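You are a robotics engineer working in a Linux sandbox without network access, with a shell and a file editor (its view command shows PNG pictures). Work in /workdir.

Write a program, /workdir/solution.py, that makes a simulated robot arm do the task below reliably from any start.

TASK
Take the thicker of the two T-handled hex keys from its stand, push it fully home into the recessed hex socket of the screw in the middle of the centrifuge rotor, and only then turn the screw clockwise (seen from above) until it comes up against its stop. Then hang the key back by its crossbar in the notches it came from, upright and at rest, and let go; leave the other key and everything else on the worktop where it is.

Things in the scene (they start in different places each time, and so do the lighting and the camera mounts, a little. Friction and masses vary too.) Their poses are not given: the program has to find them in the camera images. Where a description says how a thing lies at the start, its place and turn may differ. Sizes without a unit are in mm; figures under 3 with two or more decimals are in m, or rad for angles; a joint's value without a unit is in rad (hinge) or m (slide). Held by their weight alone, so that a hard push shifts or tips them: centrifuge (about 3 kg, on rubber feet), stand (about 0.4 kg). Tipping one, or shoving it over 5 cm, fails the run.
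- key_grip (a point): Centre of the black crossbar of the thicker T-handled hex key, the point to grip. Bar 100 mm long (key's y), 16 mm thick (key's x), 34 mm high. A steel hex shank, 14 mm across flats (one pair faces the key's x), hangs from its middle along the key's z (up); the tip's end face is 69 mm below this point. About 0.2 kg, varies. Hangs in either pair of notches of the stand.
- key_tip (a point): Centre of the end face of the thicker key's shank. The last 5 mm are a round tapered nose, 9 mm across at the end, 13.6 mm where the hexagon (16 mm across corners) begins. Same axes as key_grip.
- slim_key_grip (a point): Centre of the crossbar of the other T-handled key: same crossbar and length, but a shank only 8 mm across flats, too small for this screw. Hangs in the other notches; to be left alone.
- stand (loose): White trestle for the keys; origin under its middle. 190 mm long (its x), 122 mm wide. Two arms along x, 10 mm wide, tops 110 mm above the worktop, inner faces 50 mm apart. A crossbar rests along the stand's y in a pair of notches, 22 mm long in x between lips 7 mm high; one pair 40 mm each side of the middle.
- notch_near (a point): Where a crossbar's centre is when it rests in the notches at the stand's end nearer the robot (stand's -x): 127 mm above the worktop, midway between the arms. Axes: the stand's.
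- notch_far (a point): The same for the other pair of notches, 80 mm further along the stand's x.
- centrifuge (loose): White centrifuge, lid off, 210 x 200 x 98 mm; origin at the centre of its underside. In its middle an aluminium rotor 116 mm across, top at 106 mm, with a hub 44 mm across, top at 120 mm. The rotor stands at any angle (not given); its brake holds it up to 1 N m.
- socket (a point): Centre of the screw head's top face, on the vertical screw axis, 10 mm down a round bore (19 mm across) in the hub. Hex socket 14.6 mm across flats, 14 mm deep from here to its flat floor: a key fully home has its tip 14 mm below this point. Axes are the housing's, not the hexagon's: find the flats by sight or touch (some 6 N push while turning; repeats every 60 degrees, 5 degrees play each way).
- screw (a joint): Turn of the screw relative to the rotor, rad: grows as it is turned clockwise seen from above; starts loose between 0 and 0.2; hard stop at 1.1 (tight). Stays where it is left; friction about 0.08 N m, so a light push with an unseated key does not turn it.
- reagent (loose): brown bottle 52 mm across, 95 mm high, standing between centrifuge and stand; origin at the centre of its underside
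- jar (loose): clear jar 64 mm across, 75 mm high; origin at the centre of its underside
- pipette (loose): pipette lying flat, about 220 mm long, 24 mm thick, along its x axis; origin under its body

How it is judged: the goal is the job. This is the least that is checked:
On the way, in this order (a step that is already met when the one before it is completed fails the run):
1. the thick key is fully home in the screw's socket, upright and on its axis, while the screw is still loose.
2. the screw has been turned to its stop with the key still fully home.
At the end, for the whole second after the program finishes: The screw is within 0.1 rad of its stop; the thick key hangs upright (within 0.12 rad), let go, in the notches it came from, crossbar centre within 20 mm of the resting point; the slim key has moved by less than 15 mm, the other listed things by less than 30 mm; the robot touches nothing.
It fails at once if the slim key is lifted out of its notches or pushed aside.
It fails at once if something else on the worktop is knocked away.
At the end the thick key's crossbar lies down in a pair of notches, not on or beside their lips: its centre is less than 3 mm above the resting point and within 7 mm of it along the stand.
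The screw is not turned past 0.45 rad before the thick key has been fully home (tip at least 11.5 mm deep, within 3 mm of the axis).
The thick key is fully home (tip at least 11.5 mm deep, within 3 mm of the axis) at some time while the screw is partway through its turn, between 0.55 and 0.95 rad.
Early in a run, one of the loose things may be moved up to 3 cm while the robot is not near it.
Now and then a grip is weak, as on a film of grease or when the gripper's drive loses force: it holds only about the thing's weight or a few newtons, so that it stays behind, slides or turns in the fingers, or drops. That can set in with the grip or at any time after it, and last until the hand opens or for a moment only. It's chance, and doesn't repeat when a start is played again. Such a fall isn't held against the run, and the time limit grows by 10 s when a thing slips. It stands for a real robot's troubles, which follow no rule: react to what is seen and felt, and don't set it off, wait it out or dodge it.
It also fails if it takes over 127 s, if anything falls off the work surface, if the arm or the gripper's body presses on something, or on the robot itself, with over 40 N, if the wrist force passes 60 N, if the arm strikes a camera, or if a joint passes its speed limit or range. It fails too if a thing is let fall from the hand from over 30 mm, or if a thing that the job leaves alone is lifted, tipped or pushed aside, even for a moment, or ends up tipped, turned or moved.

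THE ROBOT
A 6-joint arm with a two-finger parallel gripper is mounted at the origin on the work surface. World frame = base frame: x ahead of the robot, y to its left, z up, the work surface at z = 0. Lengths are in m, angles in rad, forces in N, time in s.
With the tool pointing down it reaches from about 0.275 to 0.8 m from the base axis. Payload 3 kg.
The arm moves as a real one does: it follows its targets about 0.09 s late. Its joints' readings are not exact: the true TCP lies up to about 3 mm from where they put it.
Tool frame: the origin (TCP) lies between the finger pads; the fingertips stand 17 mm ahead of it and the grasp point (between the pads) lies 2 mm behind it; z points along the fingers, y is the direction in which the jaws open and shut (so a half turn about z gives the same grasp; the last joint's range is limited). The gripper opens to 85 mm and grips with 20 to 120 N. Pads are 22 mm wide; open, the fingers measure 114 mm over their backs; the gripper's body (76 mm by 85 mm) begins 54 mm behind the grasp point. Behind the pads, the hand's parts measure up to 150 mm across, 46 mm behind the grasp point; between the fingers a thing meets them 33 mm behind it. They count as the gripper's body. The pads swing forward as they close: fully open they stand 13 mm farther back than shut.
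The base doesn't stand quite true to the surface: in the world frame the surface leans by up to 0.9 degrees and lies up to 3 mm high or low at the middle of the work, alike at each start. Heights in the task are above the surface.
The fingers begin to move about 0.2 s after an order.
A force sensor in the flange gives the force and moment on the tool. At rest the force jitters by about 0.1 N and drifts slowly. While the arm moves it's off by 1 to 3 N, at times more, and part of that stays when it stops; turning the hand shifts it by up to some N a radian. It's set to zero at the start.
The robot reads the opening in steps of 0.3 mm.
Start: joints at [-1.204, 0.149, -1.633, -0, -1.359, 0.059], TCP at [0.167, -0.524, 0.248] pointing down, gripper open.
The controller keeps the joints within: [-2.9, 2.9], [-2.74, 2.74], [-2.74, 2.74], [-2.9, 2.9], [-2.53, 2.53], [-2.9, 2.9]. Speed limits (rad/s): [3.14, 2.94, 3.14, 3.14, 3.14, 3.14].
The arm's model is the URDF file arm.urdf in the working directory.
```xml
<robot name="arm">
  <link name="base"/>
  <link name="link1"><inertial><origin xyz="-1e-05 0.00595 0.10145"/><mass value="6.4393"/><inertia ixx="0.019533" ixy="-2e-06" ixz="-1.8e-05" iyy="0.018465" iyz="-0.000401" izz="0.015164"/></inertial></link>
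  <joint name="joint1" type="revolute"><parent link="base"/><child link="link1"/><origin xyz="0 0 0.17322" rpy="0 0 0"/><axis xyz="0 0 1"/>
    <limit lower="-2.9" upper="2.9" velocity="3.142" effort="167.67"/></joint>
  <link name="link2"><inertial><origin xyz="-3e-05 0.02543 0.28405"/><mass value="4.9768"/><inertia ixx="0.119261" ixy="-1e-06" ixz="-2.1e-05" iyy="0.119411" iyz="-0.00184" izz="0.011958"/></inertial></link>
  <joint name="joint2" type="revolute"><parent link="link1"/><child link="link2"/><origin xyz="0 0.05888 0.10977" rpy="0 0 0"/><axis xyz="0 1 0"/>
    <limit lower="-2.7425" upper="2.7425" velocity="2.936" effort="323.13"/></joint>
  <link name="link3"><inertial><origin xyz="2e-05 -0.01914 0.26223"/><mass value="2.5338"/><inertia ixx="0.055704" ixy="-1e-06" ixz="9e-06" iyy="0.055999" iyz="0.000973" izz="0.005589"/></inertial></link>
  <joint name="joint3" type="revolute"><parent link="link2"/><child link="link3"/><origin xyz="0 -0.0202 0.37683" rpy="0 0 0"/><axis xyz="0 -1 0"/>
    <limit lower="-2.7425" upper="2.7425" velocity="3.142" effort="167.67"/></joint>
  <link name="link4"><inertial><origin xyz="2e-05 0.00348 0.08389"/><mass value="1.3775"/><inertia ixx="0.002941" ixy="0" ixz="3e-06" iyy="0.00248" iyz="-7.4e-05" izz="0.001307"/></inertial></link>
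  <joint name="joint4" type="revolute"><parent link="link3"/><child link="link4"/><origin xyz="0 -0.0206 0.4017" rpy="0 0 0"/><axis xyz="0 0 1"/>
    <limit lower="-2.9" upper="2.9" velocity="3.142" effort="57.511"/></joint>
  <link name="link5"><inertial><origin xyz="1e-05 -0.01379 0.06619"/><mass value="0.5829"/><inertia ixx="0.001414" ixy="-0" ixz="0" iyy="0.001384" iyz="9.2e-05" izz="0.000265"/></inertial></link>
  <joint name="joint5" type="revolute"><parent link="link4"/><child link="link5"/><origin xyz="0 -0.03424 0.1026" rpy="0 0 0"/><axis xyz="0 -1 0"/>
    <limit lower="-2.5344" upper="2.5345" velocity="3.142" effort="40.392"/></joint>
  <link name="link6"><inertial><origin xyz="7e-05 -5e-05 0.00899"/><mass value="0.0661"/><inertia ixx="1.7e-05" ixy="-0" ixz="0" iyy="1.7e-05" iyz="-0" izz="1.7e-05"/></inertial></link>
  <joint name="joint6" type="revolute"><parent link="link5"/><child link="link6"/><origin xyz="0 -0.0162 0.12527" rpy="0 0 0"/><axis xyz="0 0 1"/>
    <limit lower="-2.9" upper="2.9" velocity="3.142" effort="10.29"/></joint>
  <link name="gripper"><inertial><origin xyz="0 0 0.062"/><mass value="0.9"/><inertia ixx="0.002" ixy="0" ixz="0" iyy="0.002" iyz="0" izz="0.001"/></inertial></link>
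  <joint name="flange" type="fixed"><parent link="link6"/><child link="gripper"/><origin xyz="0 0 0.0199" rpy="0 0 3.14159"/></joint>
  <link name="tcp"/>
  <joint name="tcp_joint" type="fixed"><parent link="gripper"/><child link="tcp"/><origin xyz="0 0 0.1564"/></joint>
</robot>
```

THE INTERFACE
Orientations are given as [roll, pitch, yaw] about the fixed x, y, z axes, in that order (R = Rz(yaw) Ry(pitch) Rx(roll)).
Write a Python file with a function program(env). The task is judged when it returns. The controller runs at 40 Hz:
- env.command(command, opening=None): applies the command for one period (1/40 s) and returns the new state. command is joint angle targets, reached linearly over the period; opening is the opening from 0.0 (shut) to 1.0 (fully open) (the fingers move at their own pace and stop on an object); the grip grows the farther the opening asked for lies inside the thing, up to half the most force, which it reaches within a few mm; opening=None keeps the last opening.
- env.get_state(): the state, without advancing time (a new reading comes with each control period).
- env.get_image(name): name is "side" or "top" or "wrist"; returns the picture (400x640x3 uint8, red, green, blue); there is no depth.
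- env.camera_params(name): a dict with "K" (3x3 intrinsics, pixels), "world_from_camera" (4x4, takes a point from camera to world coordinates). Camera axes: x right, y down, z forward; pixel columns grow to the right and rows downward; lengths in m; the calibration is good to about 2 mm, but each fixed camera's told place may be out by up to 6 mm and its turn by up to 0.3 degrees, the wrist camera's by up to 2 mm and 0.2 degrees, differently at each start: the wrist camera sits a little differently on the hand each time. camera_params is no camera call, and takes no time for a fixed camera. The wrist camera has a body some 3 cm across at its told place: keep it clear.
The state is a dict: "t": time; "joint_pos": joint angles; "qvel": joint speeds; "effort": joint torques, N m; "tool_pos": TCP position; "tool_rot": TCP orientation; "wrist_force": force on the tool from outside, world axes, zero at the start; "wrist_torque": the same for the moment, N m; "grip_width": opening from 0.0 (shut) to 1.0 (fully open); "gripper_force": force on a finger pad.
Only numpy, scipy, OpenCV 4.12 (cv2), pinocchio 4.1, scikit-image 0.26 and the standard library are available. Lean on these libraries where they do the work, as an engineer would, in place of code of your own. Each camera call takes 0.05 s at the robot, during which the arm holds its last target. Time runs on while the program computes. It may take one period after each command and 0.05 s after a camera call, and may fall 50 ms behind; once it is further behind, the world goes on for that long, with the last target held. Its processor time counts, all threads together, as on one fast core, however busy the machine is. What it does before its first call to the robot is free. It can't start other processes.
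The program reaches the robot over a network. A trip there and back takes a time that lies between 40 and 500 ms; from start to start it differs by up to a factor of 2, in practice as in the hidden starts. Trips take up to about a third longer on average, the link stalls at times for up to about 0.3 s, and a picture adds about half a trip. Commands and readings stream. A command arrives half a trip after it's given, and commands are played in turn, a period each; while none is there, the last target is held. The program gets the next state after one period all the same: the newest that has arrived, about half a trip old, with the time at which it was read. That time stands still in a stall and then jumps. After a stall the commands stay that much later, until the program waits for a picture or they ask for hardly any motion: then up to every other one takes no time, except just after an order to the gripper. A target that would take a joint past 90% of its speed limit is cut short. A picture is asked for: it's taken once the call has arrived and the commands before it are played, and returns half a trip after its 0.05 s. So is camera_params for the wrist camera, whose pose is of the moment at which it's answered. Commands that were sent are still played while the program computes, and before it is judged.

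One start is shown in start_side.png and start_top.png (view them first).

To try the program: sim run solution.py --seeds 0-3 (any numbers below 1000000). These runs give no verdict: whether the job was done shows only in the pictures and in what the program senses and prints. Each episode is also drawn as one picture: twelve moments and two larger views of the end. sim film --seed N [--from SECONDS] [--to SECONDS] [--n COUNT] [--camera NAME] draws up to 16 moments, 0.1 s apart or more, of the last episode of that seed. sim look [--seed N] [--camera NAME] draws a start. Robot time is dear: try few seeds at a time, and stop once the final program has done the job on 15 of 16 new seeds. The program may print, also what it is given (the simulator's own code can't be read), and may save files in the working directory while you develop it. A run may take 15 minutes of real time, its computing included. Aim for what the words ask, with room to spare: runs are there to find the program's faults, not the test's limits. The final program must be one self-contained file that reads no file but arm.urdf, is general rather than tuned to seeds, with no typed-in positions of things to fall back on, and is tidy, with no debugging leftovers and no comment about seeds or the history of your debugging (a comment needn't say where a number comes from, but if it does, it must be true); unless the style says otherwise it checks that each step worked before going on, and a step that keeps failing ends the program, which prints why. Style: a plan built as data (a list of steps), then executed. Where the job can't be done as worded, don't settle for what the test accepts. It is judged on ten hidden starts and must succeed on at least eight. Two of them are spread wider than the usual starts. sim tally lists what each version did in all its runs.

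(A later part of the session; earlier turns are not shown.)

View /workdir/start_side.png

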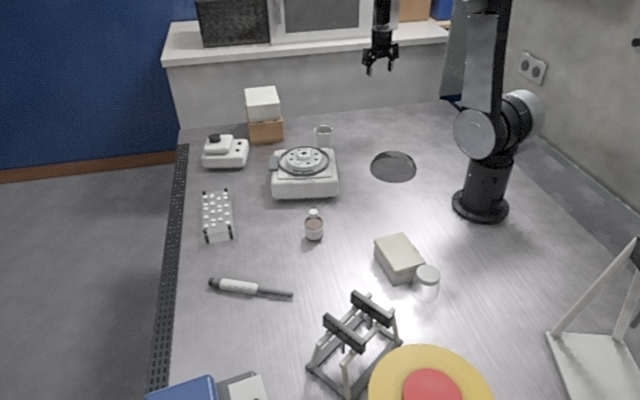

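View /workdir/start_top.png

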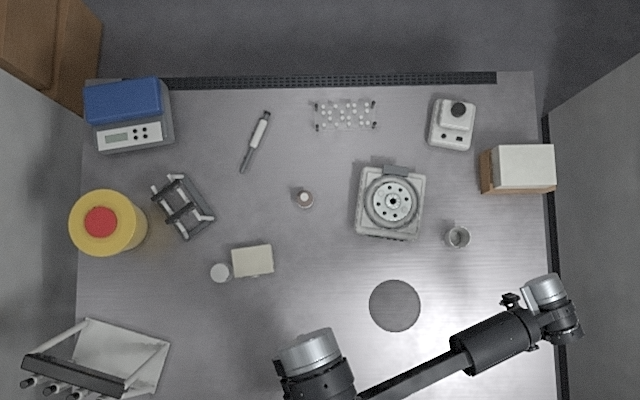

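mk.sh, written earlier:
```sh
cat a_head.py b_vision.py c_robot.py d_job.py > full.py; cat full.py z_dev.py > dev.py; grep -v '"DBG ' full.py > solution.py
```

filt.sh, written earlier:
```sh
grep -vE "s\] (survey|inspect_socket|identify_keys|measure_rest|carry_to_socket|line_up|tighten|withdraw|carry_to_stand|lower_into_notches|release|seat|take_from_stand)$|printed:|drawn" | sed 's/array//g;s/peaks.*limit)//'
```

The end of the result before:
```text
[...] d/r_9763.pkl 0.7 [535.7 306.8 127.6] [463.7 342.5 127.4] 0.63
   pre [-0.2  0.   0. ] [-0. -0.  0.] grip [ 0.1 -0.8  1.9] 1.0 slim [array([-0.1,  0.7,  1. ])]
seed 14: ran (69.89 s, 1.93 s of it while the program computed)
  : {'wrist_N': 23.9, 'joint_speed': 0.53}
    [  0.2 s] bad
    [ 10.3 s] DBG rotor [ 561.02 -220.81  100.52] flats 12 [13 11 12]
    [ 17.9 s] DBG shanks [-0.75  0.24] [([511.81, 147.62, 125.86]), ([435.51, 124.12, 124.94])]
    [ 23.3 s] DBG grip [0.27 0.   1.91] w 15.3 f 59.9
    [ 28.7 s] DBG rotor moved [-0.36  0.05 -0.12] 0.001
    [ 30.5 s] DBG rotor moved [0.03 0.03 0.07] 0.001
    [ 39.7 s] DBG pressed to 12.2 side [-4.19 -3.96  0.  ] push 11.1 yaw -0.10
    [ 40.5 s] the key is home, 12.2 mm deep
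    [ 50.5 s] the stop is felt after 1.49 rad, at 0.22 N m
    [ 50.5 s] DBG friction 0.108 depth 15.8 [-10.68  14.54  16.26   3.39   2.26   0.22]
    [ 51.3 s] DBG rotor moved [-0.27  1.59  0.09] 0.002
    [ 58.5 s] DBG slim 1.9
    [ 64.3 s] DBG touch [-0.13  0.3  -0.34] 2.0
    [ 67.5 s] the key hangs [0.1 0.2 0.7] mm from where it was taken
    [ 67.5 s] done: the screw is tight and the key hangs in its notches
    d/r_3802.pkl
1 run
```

```bash
cd /workdir; sim run solution.py --seeds 100-107 | sh filt.sh
```

```text
seed 100: ran (64.03 s, 1.94 s of it while the program computed)
  : {'wrist_N': 26.13, 'joint_speed': 0.5}
    [ 39.0 s] the key is home, 14.5 mm deep
    [ 45.3 s] the stop is felt after 1.25 rad, at 0.19 N m
    [ 61.7 s] the key hangs [-0.4 -0.4  0.2] mm from where it was taken
    [ 61.7 s] done: the screw is tight and the key hangs in its notches
seed 101: ran (65.91 s, 1.95 s of it while the program computed)
  : {'wrist_N': 13.66, 'joint_speed': 0.54}
    [ 39.8 s] the key is home, 15.9 mm deep
    [ 46.2 s] the stop is felt after 1.24 rad, at 0.19 N m
    [ 63.6 s] the key hangs [-0.2 -0.3  0.4] mm from where it was taken
    [ 63.6 s] done: the screw is tight and the key hangs in its notches
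seed 102: ran (67.58 s, 2.0 s of it while the program computed)
  : {'wrist_N': 16.47, 'joint_speed': 0.53}
    [ 41.4 s] the key is home, 15.5 mm deep
    [ 47.9 s] the stop is felt after 1.25 rad, at 0.19 N m
    [ 65.1 s] the key hangs [0.3 0.2 0.8] mm from where it was taken
    [ 65.1 s] done: the screw is tight and the key hangs in its notches
seed 103: ran (67.85 s, 2.02 s of it while the program computed)
  : {'wrist_N': 20.84, 'joint_speed': 0.54}
    [ 41.6 s] the key is home, 15.5 mm deep
    [ 47.6 s] the stop is felt after 1.21 rad, at 0.19 N m
    [ 65.3 s] the key hangs [-0.2 -0.2  0.4] mm from where it was taken
    [ 65.3 s] done: the screw is tight and the key hangs in its notches
seed 104: ran (68.56 s, 3.12 s of it while the program computed)
  : {'wrist_N': 15.79, 'joint_speed': 0.55}
    [ 44.0 s] the key is home, 13.8 mm deep
    [ 50.4 s] the stop is felt after 1.23 rad, at 0.17 N m
    [ 66.1 s] the key hangs [ 1.  -0.7  0.2] mm from where it was taken
    [ 66.1 s] done: the screw is tight and the key hangs in its notches
seed 105: ran (64.18 s, 1.93 s of it while the program computed)
  : {'wrist_N': 13.72, 'joint_speed': 0.51}
    [ 39.6 s] the key is home, 13.4 mm deep
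    [ 45.4 s] the stop is felt after 1.16 rad, at 0.19 N m
    [ 61.8 s] the key hangs [-0.1 -0.1  0.2] mm from where it was taken
    [ 61.8 s] done: the screw is tight and the key hangs in its notches
seed 106: ran (62.16 s, 2.01 s of it while the program computed)
  : {'wrist_N': 15.84, 'joint_speed': 0.53}
    [ 36.6 s] the key is home, 15.0 mm deep
    [ 44.0 s] the stop is felt after 1.33 rad, at 0.21 N m
    [ 59.8 s] the key hangs [-0.7  0.  -0.6] mm from where it was taken
    [ 59.8 s] done: the screw is tight and the key hangs in its notches
seed 107: ran (63.88 s, 2.07 s of it while the program computed)
  : {'wrist_N': 12.74, 'joint_speed': 0.55}
    [ 39.1 s] the key is home, 16.2 mm deep
    [ 45.1 s] the stop is felt after 1.19 rad, at 0.15 N m
    [ 61.5 s] the key hangs [-0.   0.   0.8] mm from where it was taken
    [ 61.5 s] done: the screw is tight and the key hangs in its notches
8 run
```

```bash
cd /workdir; sim run solution.py --seeds 108-115 | sh filt.sh; ls -t pics | head -9
```

```text
seed 108: ran (69.08 s, 1.97 s of it while the program computed)
  : {'wrist_N': 25.95, 'joint_speed': 0.53}
    [ 42.2 s] the key is home, 15.3 mm deep
    [ 48.6 s] the stop is felt after 1.25 rad, at 0.20 N m
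    [ 66.7 s] the key hangs [-0.3 -0.1  0.5] mm from where it was taken
    [ 66.7 s] done: the screw is tight and the key hangs in its notches
seed 109: ran (67.18 s, 2.04 s of it while the program computed)
  : {'wrist_N': 15.82, 'joint_speed': 0.54}
    [ 42.8 s] the key is home, 14.8 mm deep
    [ 48.6 s] the stop is felt after 1.16 rad, at 0.18 N m
    [ 64.8 s] the key hangs [-0.3 -0.2  0.8] mm from where it was taken
    [ 64.8 s] done: the screw is tight and the key hangs in its notches
seed 110: ran (66.18 s, 2.09 s of it while the program computed)
  : {'wrist_N': 13.85, 'joint_speed': 0.53}
    [ 40.7 s] the key is home, 14.1 mm deep
    [ 46.8 s] the stop is felt after 1.21 rad, at 0.19 N m
    [ 63.7 s] the key hangs [-0.6 -0.3 -0.3] mm from where it was taken
    [ 63.7 s] done: the screw is tight and the key hangs in its notches
seed 111: ran (68.62 s, 2.62 s of it while the program computed)
  : {'wrist_N': 22.96, 'joint_speed': 0.53}
    [ 42.9 s] the key is home, 14.9 mm deep
    [ 49.0 s] the stop is felt after 1.18 rad, at 0.18 N m
    [ 66.3 s] the key hangs [-0.3  0.2 -0.1] mm from where it was taken
    [ 66.3 s] done: the screw is tight and the key hangs in its notches
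seed 112: ran (62.77 s, 2.17 s of it while the program computed)
  : {'wrist_N': 13.91, 'joint_speed': 0.52}
    [ 38.5 s] the key is home, 15.3 mm deep
    [ 44.2 s] the stop is felt after 1.15 rad, at 0.19 N m
    [ 60.4 s] the key hangs [-0.4  0.2  0.2] mm from where it was taken
    [ 60.4 s] done: the screw is tight and the key hangs in its notches
seed 113: ran (66.39 s, 1.86 s of it while the program computed)
  : {'wrist_N': 17.69, 'joint_speed': 0.54}
    [ 40.1 s] the key is home, 15.8 mm deep
    [ 47.1 s] the stop is felt after 1.32 rad, at 0.20 N m
    [ 64.1 s] the key hangs [ 0.3 -0.6  0.8] mm from where it was taken
    [ 64.1 s] done: the screw is tight and the key hangs in its notches
seed 114: ran (62.29 s, 1.94 s of it while the program computed)
  : {'wrist_N': 15.29, 'joint_speed': 0.54}
    [ 37.9 s] the key is home, 15.5 mm deep
    [ 43.7 s] the stop is felt after 1.16 rad, at 0.19 N m
    [ 59.9 s] the key hangs [-0.1 -0.2  0.9] mm from where it was taken
    [ 59.9 s] done: the screw is tight and the key hangs in its notches
seed 115: ran (65.85 s, 2.12 s of it while the program computed)
  : {'wrist_N': 12.55, 'joint_speed': 0.56}
    [ 39.6 s] the key is home, 15.4 mm deep
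    [ 45.9 s] the stop is felt after 1.22 rad, at 0.20 N m
    [ 63.5 s] the key hangs [-0.  -0.1  0.8] mm from where it was taken
    [ 63.5 s] done: the screw is tight and the key hangs in its notches
8 run
film_55_115.png
film_55_114.png
film_55_113.png
film_55_112.png
film_55_111.png
film_55_110.png
film_55_109.png
film_55_108.png
film_47_107.png
```

```bash
cd /workdir; python - <<'E'
import cv2,glob,numpy as np
f=sorted(glob.glob('pics/film_*_1[01][0-9].png'),key=lambda s:s[-7:]); print(len(f))
im=[cv2.resize(cv2.imread(x)[675:],(960,360),interpolation=cv2.INTER_AREA) for x in f]
for k in (0,1): cv2.imwrite(f'm{k}.png',np.vstack([np.hstack(im[i:i+2]) for i in range(8*k,8*k+8,2)]))
E
sim tally; grep -nE "DBG|seed|pickle" solution.py; awk 'length>112' solution.py | wc -l; wc -l solution.py; sed -n 1,50p solution.py
```

View /workdir/m0.png

View /workdir/m1.png

View /workdir/pics/film_55_111.png

```text
16
versions 1-8: 28 runs
version 9, f_a.py: 1 runs, on seeds 13; peak wrist force 60 N, highest fall 1 mm, largest shift of a thing to be left alone 367 mm
version 10, f_b.py: 1 runs, on seeds 6; peak wrist force 14 N, highest fall 0 mm, largest shift of a thing to be left alone 0 mm
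version 11, f_d.py: 1 runs, on seeds 10; peak wrist force 8 N, highest fall 145 mm, largest shift of a thing to be left alone 276 mm
version 12, f_c.py: 1 runs, on seeds 8; peak wrist force 28 N, highest fall 0 mm, largest shift of a thing to be left alone 1 mm
version 13, f_a.py: 1 runs, on seeds 13; peak wrist force 13 N, highest fall 0 mm, largest shift of a thing to be left alone 1 mm
version 14, f_e.py: 1 runs, on seeds 11; peak wrist force 18 N, highest fall 0 mm, largest shift of a thing to be left alone 0 mm
version 15, f_f.py: 1 runs, on seeds 14; peak wrist force 18 N, highest fall 0 mm, largest shift of a thing to be left alone 443 mm
version 16, f_f.py: 1 runs, on seeds 14; peak wrist force 16 N, highest fall 0 mm, largest shift of a thing to be left alone 1 mm
version 17, f_g.py: 1 runs, on seeds 7; peak wrist force 13 N, highest fall 0 mm, largest shift of a thing to be left alone 1 mm
version 18, f_f.py: 1 runs, on seeds 14; peak wrist force 15 N, highest fall 0 mm, largest shift of a thing to be left alone 1 mm
version 19, f_f.py: 1 runs, on seeds 14; peak wrist force 24 N, highest fall 0 mm, largest shift of a thing to be left alone 1 mm
version 20, solution.py as it stands: 16 runs, on seeds 100-115; peak wrist force 26 N, highest fall 0 mm, largest shift of a thing to be left alone 2 mm
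4
1053 solution.py
"""Tighten the centrifuge's rotor screw with the thick T-handled hex key, then hang the key back.

The overhead camera finds the rotor and the key stand roughly; the wrist camera measures them,
tells the keys apart and watches the key in the fingers; the force sensor guides every contact.
The job is the list PLAN at the end of the file, which program() executes.

Poses are 4x4 matrices. The "hand" frame is the tool frame turned so that z points up; a key's
frame has its origin in the crossbar's centre, x along the crossbar and z up the shank.
Lengths are in m, angles in rad.
"""
from collections import deque
from dataclasses import dataclass
from itertools import combinations, product
from typing import Callable

import cv2
import numpy as np
import pinocchio as pin
from scipy.ndimage import map_coordinates
from scipy.optimize import least_squares
from scipy.spatial.transform import Rotation

cv2.setNumThreads(1)

# Keys and stand.
BAR_HALF = np.array([0.0497, 0.0077, 0.0167])   # the crossbar as it shows in pictures
BAR_ROUNDING = 0.003
KEY_LENGTH = 0.069                  # crossbar centre to tip
THICK_RADIUS, SLIM_RADIUS = 0.0081, 0.0046      # shanks, to their corners
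REST_HEIGHT = 0.127                 # a hanging crossbar's centre above the worktop
NOTCH_SPACING = 0.080
ARM_OFFSET = 0.030                  # from the stand's middle to the middle of each arm

# Rotor. Its frame has its origin in the middle of the ring of tube holes.
ROTOR_HEIGHT = 0.106
HOLE_RING, HOLE_RADIUS, HOLE_PITCH = 0.043, 0.006, np.pi / 4
HUB_TOP, BORE_RADIUS = 0.0135, 0.0095
SCREW_TOP = HUB_TOP - 0.010
SOCKET_DEPTH, SOCKET_APOTHEM, HEX_PITCH = 0.014, 0.0073, np.pi / 3


class StepFailed(Exception):
    """A step's check did not pass."""


# ---------------------------------------------------------------- geometry

def pose(xyz=(0, 0, 0), yaw=0.0, pitch=0.0, roll=0.0):
    matrix = np.eye(4)
    matrix[:3, :3] = pin.rpy.rpyToMatrix(float(roll), float(pitch), float(yaw))
```

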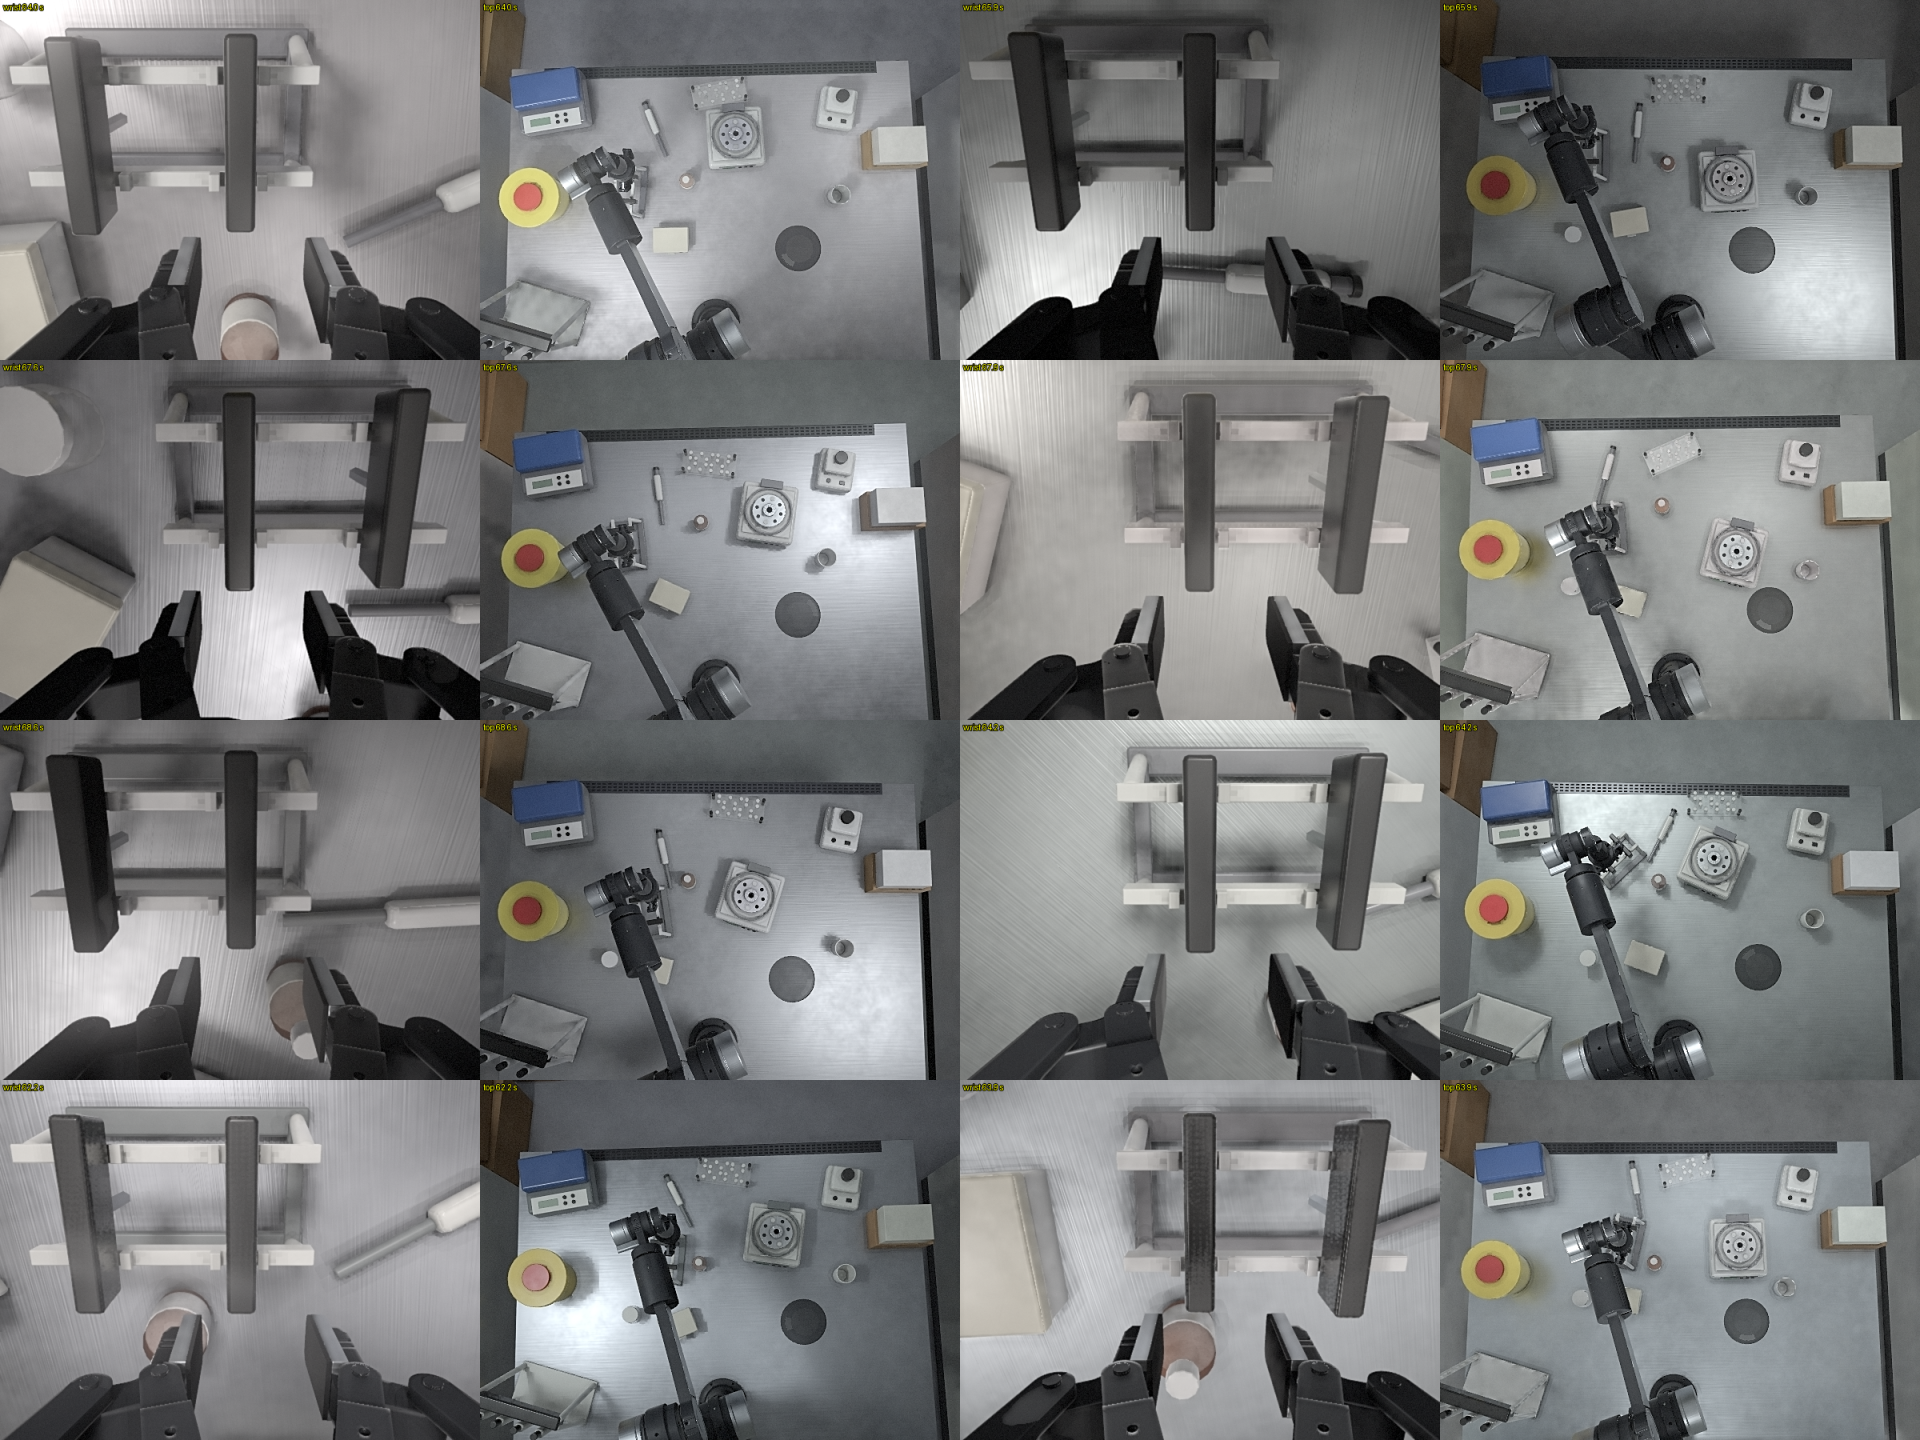

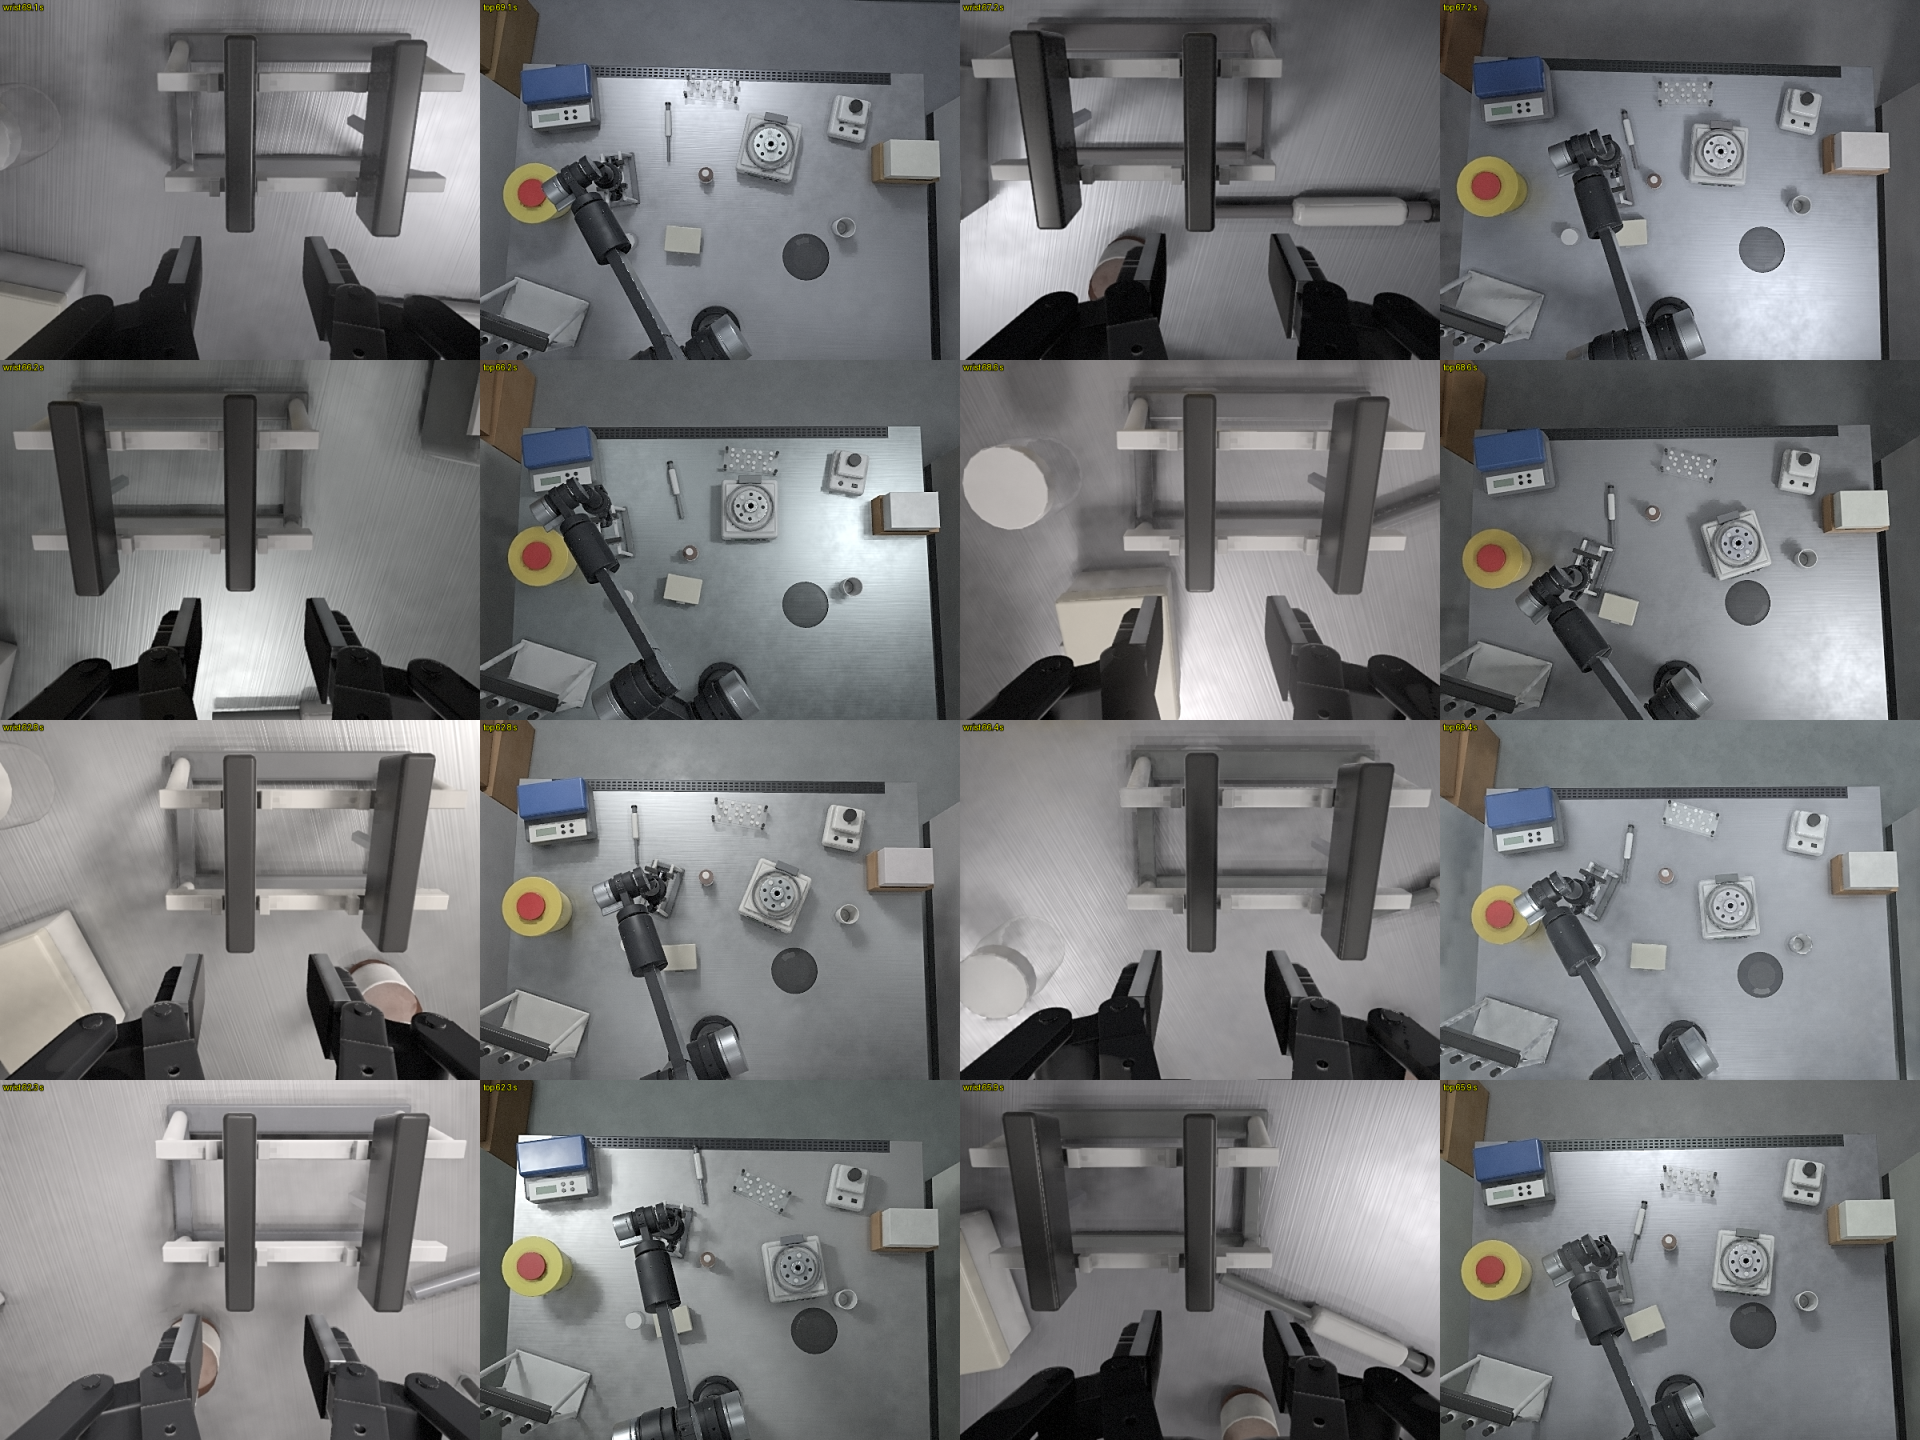

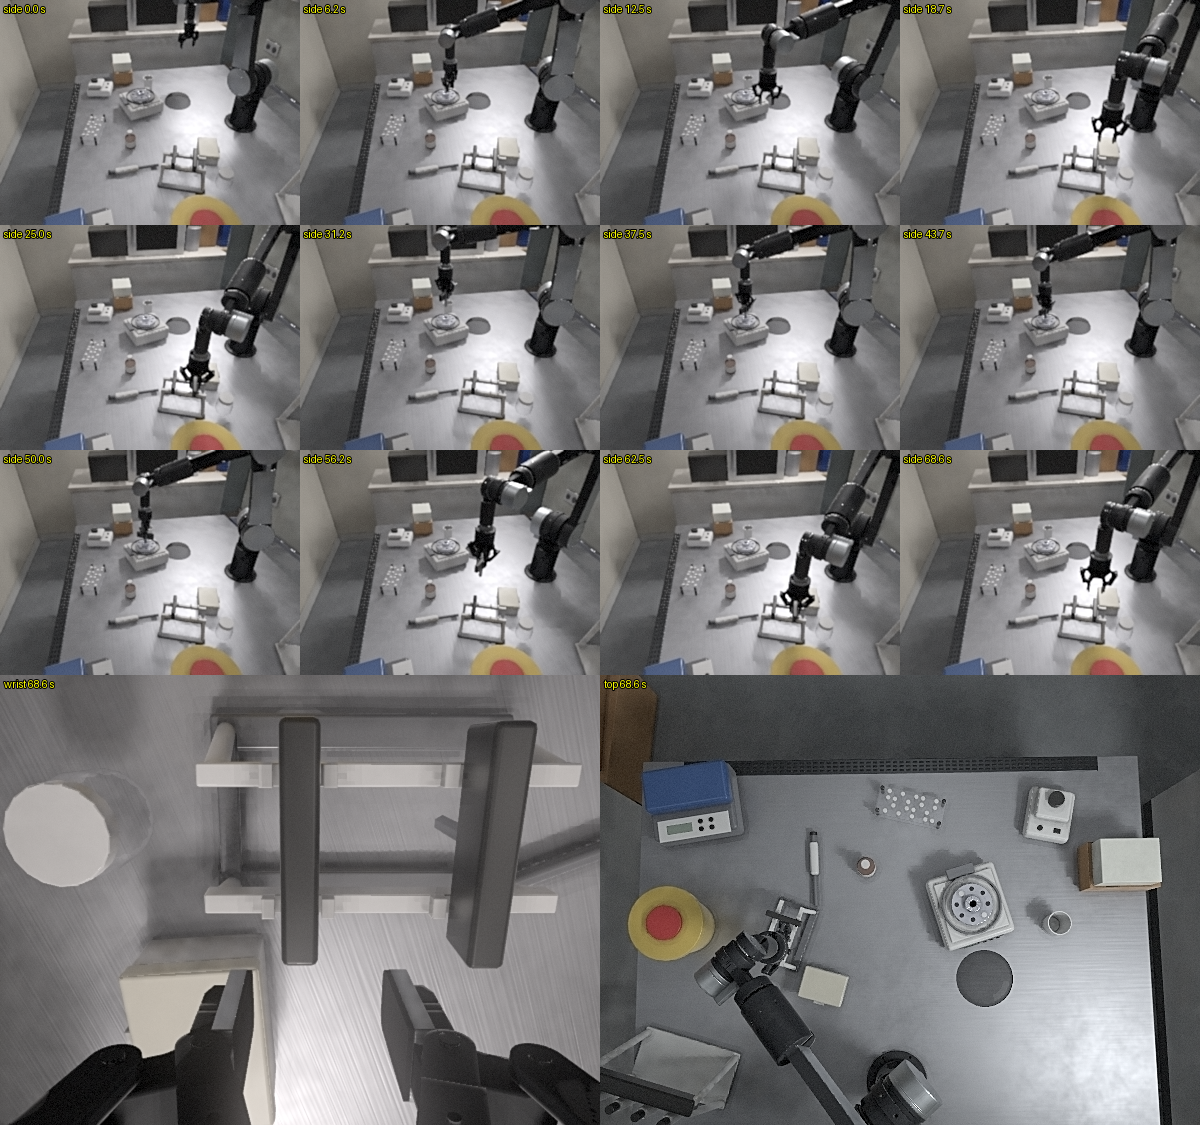

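```bash
cd /workdir && cp solution.py /tmp/v20.py && grep -n "Rotation" a_head.py b_vision.py c_robot.py d_job.py solution.py; sed -i '/^from scipy.spatial.transform import Rotation$/d' a_head.py && sh mk.sh; diff /tmp/v20.py solution.py; python3 -m pyflakes solution.py 2>&1 | head; grep -n -i "seed\|DBG\|pickle" solution.py; sim run solution.py --seeds 200-201; sim tally | tail -30
```

```text
a_head.py:21:from scipy.spatial.transform import Rotation
solution.py:21:from scipy.spatial.transform import Rotation
21d20
< from scipy.spatial.transform import Rotation
seed 200: ran (64.08 s, 2.05 s of it while the program computed)
  peaks (forces smoothed over 0.04 s; joint_speed as a share of its limit): {'wrist_N': 15.66, 'joint_speed': 0.52}
  printed:
    [  0.2 s] survey
    [  0.2 s] inspect_socket
    [ 10.5 s] identify_keys
    [ 17.9 s] measure_rest
    [ 19.3 s] take_from_stand
    [ 24.1 s] carry_to_socket
    [ 30.4 s] seat
    [ 39.0 s] the key is home, 14.6 mm deep
    [ 39.0 s] tighten
    [ 45.6 s] the stop is felt after 1.26 rad, at 0.16 N m
    [ 46.2 s] withdraw
    [ 49.1 s] carry_to_stand
    [ 52.9 s] hang
    [ 61.7 s] the key hangs [-0.7 -0.2 -0.1] mm from where it was taken
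    [ 61.7 s] done: the screw is tight and the key hangs in its notches
seed 201: ran (66.84 s, 1.99 s of it while the program computed)
  peaks (forces smoothed over 0.04 s; joint_speed as a share of its limit): {'wrist_N': 12.73, 'joint_speed': 0.55}
  printed:
    [  0.1 s] survey
    [  0.1 s] inspect_socket
    [  9.1 s] identify_keys
    [ 17.9 s] measure_rest
    [ 19.6 s] take_from_stand
    [ 24.1 s] carry_to_socket
    [ 31.7 s] seat
    [ 40.3 s] the key is home, 15.4 mm deep
    [ 40.3 s] tighten
    [ 47.2 s] the stop is felt after 1.28 rad, at 0.19 N m
    [ 47.8 s] withdraw
    [ 50.8 s] carry_to_stand
    [ 55.9 s] hang
    [ 64.5 s] the key hangs [ 0.3 -0.1  0.5] mm from where it was taken
    [ 64.5 s] done: the screw is tight and the key hangs in its notches
seed 200 drawn, picture: /workdir/pics/film_57_200.png
seed 201 drawn, picture: /workdir/pics/film_57_201.png
2 run
versions 1-9: 29 runs
version 10, f_b.py: 1 runs, on seeds 6; peak wrist force 14 N, highest fall 0 mm, largest shift of a thing to be left alone 0 mm
version 11, f_d.py: 1 runs, on seeds 10; peak wrist force 8 N, highest fall 145 mm, largest shift of a thing to be left alone 276 mm
version 12, f_c.py: 1 runs, on seeds 8; peak wrist force 28 N, highest fall 0 mm, largest shift of a thing to be left alone 1 mm
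version 13, f_a.py: 1 runs, on seeds 13; peak wrist force 13 N, highest fall 0 mm, largest shift of a thing to be left alone 1 mm
version 14, f_e.py: 1 runs, on seeds 11; peak wrist force 18 N, highest fall 0 mm, largest shift of a thing to be left alone 0 mm
version 15, f_f.py: 1 runs, on seeds 14; peak wrist force 18 N, highest fall 0 mm, largest shift of a thing to be left alone 443 mm
version 16, f_f.py: 1 runs, on seeds 14; peak wrist force 16 N, highest fall 0 mm, largest shift of a thing to be left alone 1 mm
version 17, f_g.py: 1 runs, on seeds 7; peak wrist force 13 N, highest fall 0 mm, largest shift of a thing to be left alone 1 mm
version 18, f_f.py: 1 runs, on seeds 14; peak wrist force 15 N, highest fall 0 mm, largest shift of a thing to be left alone 1 mm
version 19, f_f.py: 1 runs, on seeds 14; peak wrist force 24 N, highest fall 0 mm, largest shift of a thing to be left alone 1 mm
version 20, solution.py: 16 runs, on seeds 100-115; peak wrist force 26 N, highest fall 0 mm, largest shift of a thing to be left alone 2 mm
version 21, solution.py as it stands: 2 runs, on seeds 200-201; peak wrist force 16 N, highest fall 0 mm, largest shift of a thing to be left alone 3 mm
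```

View /workdir/pics/film_57_200.png

View /workdir/pics/film_57_201.png

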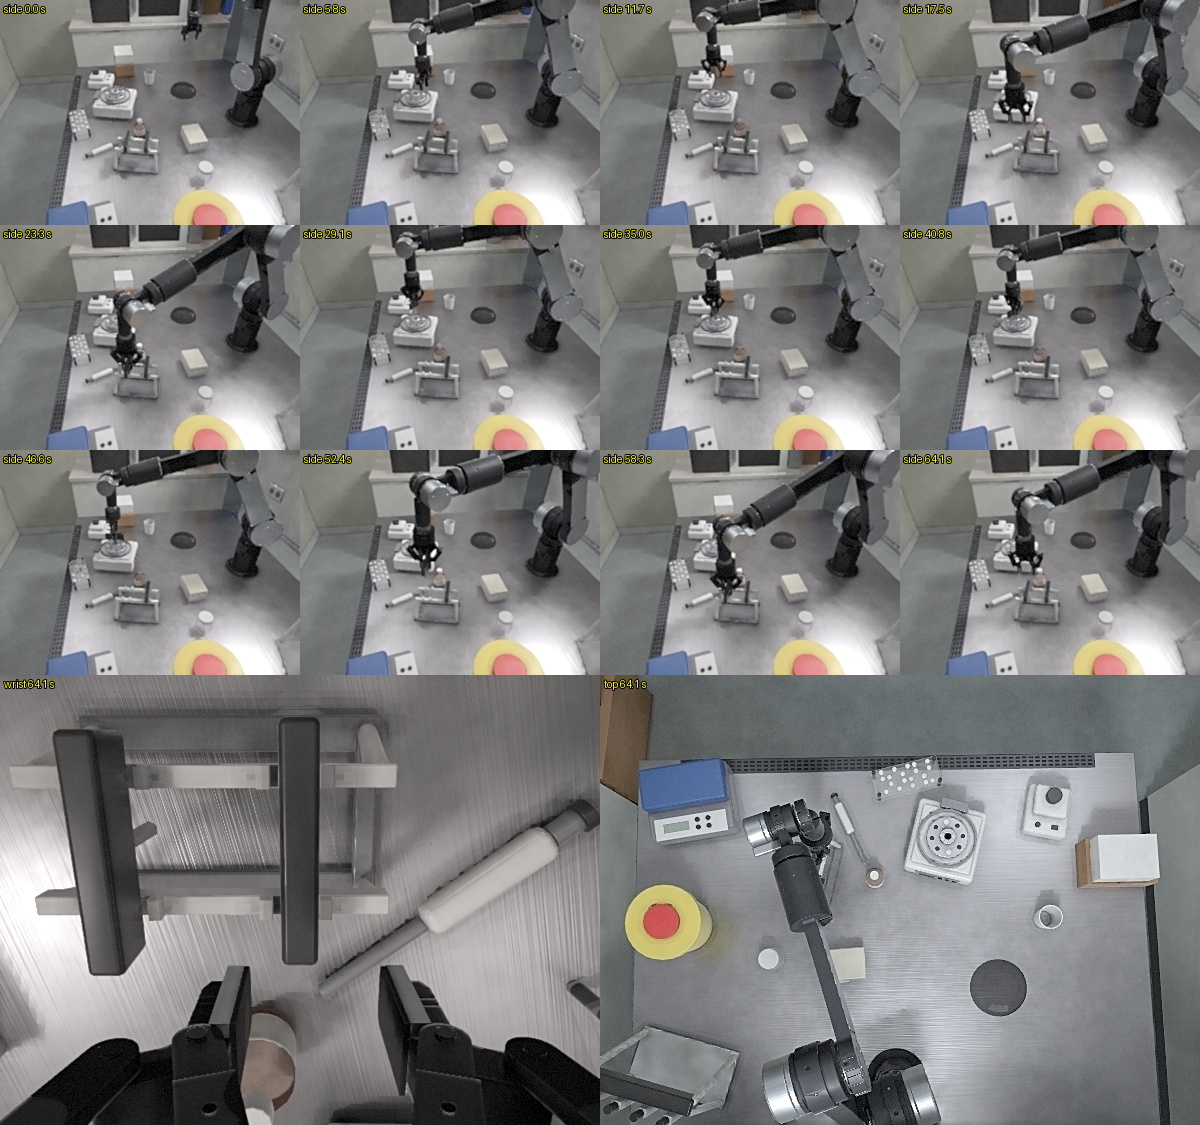

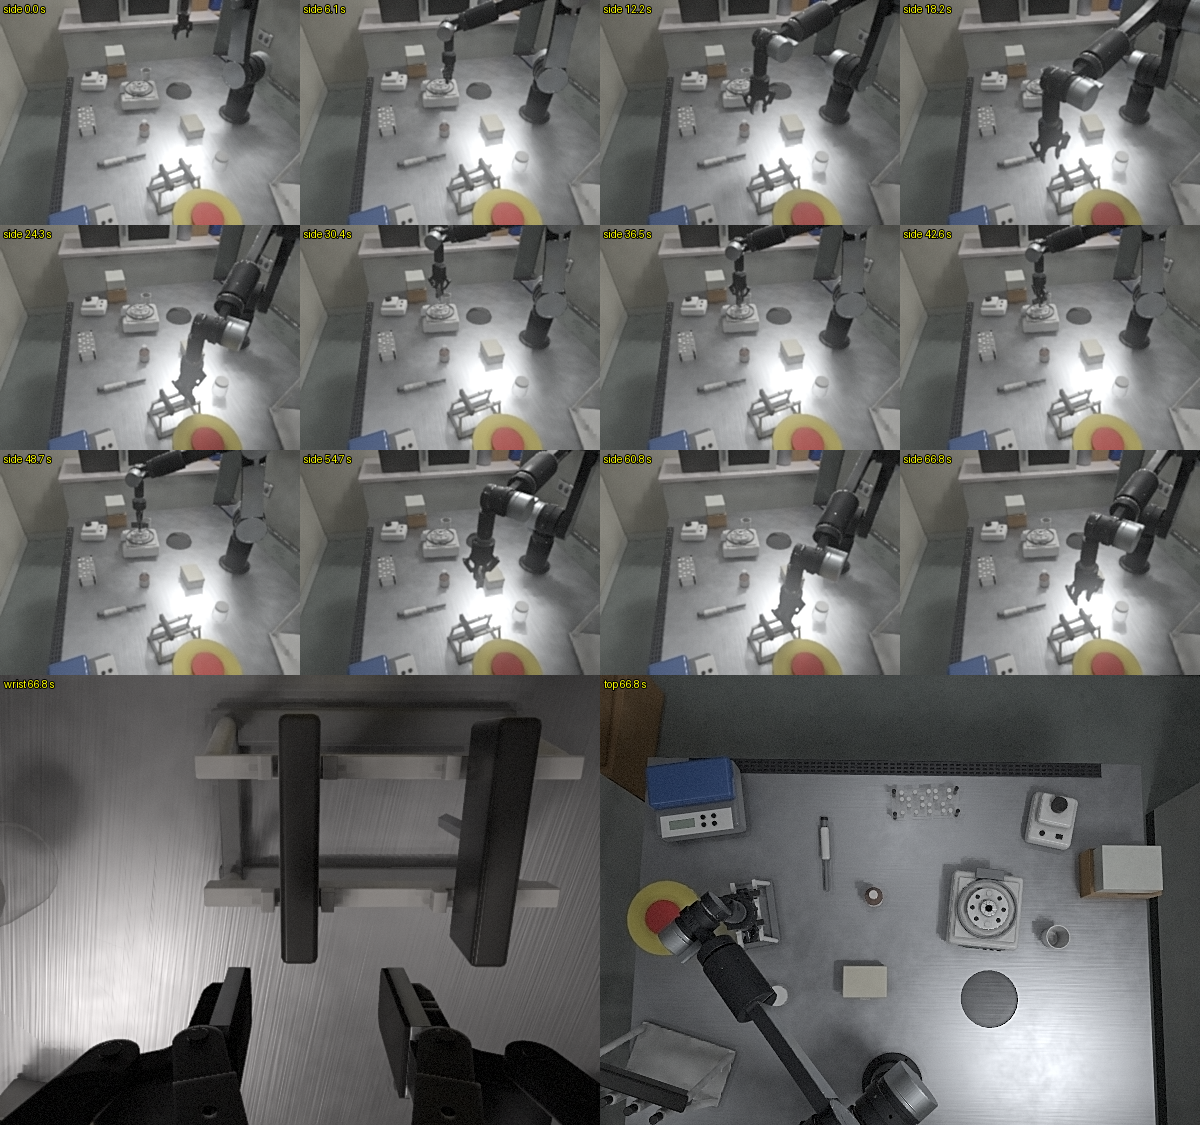

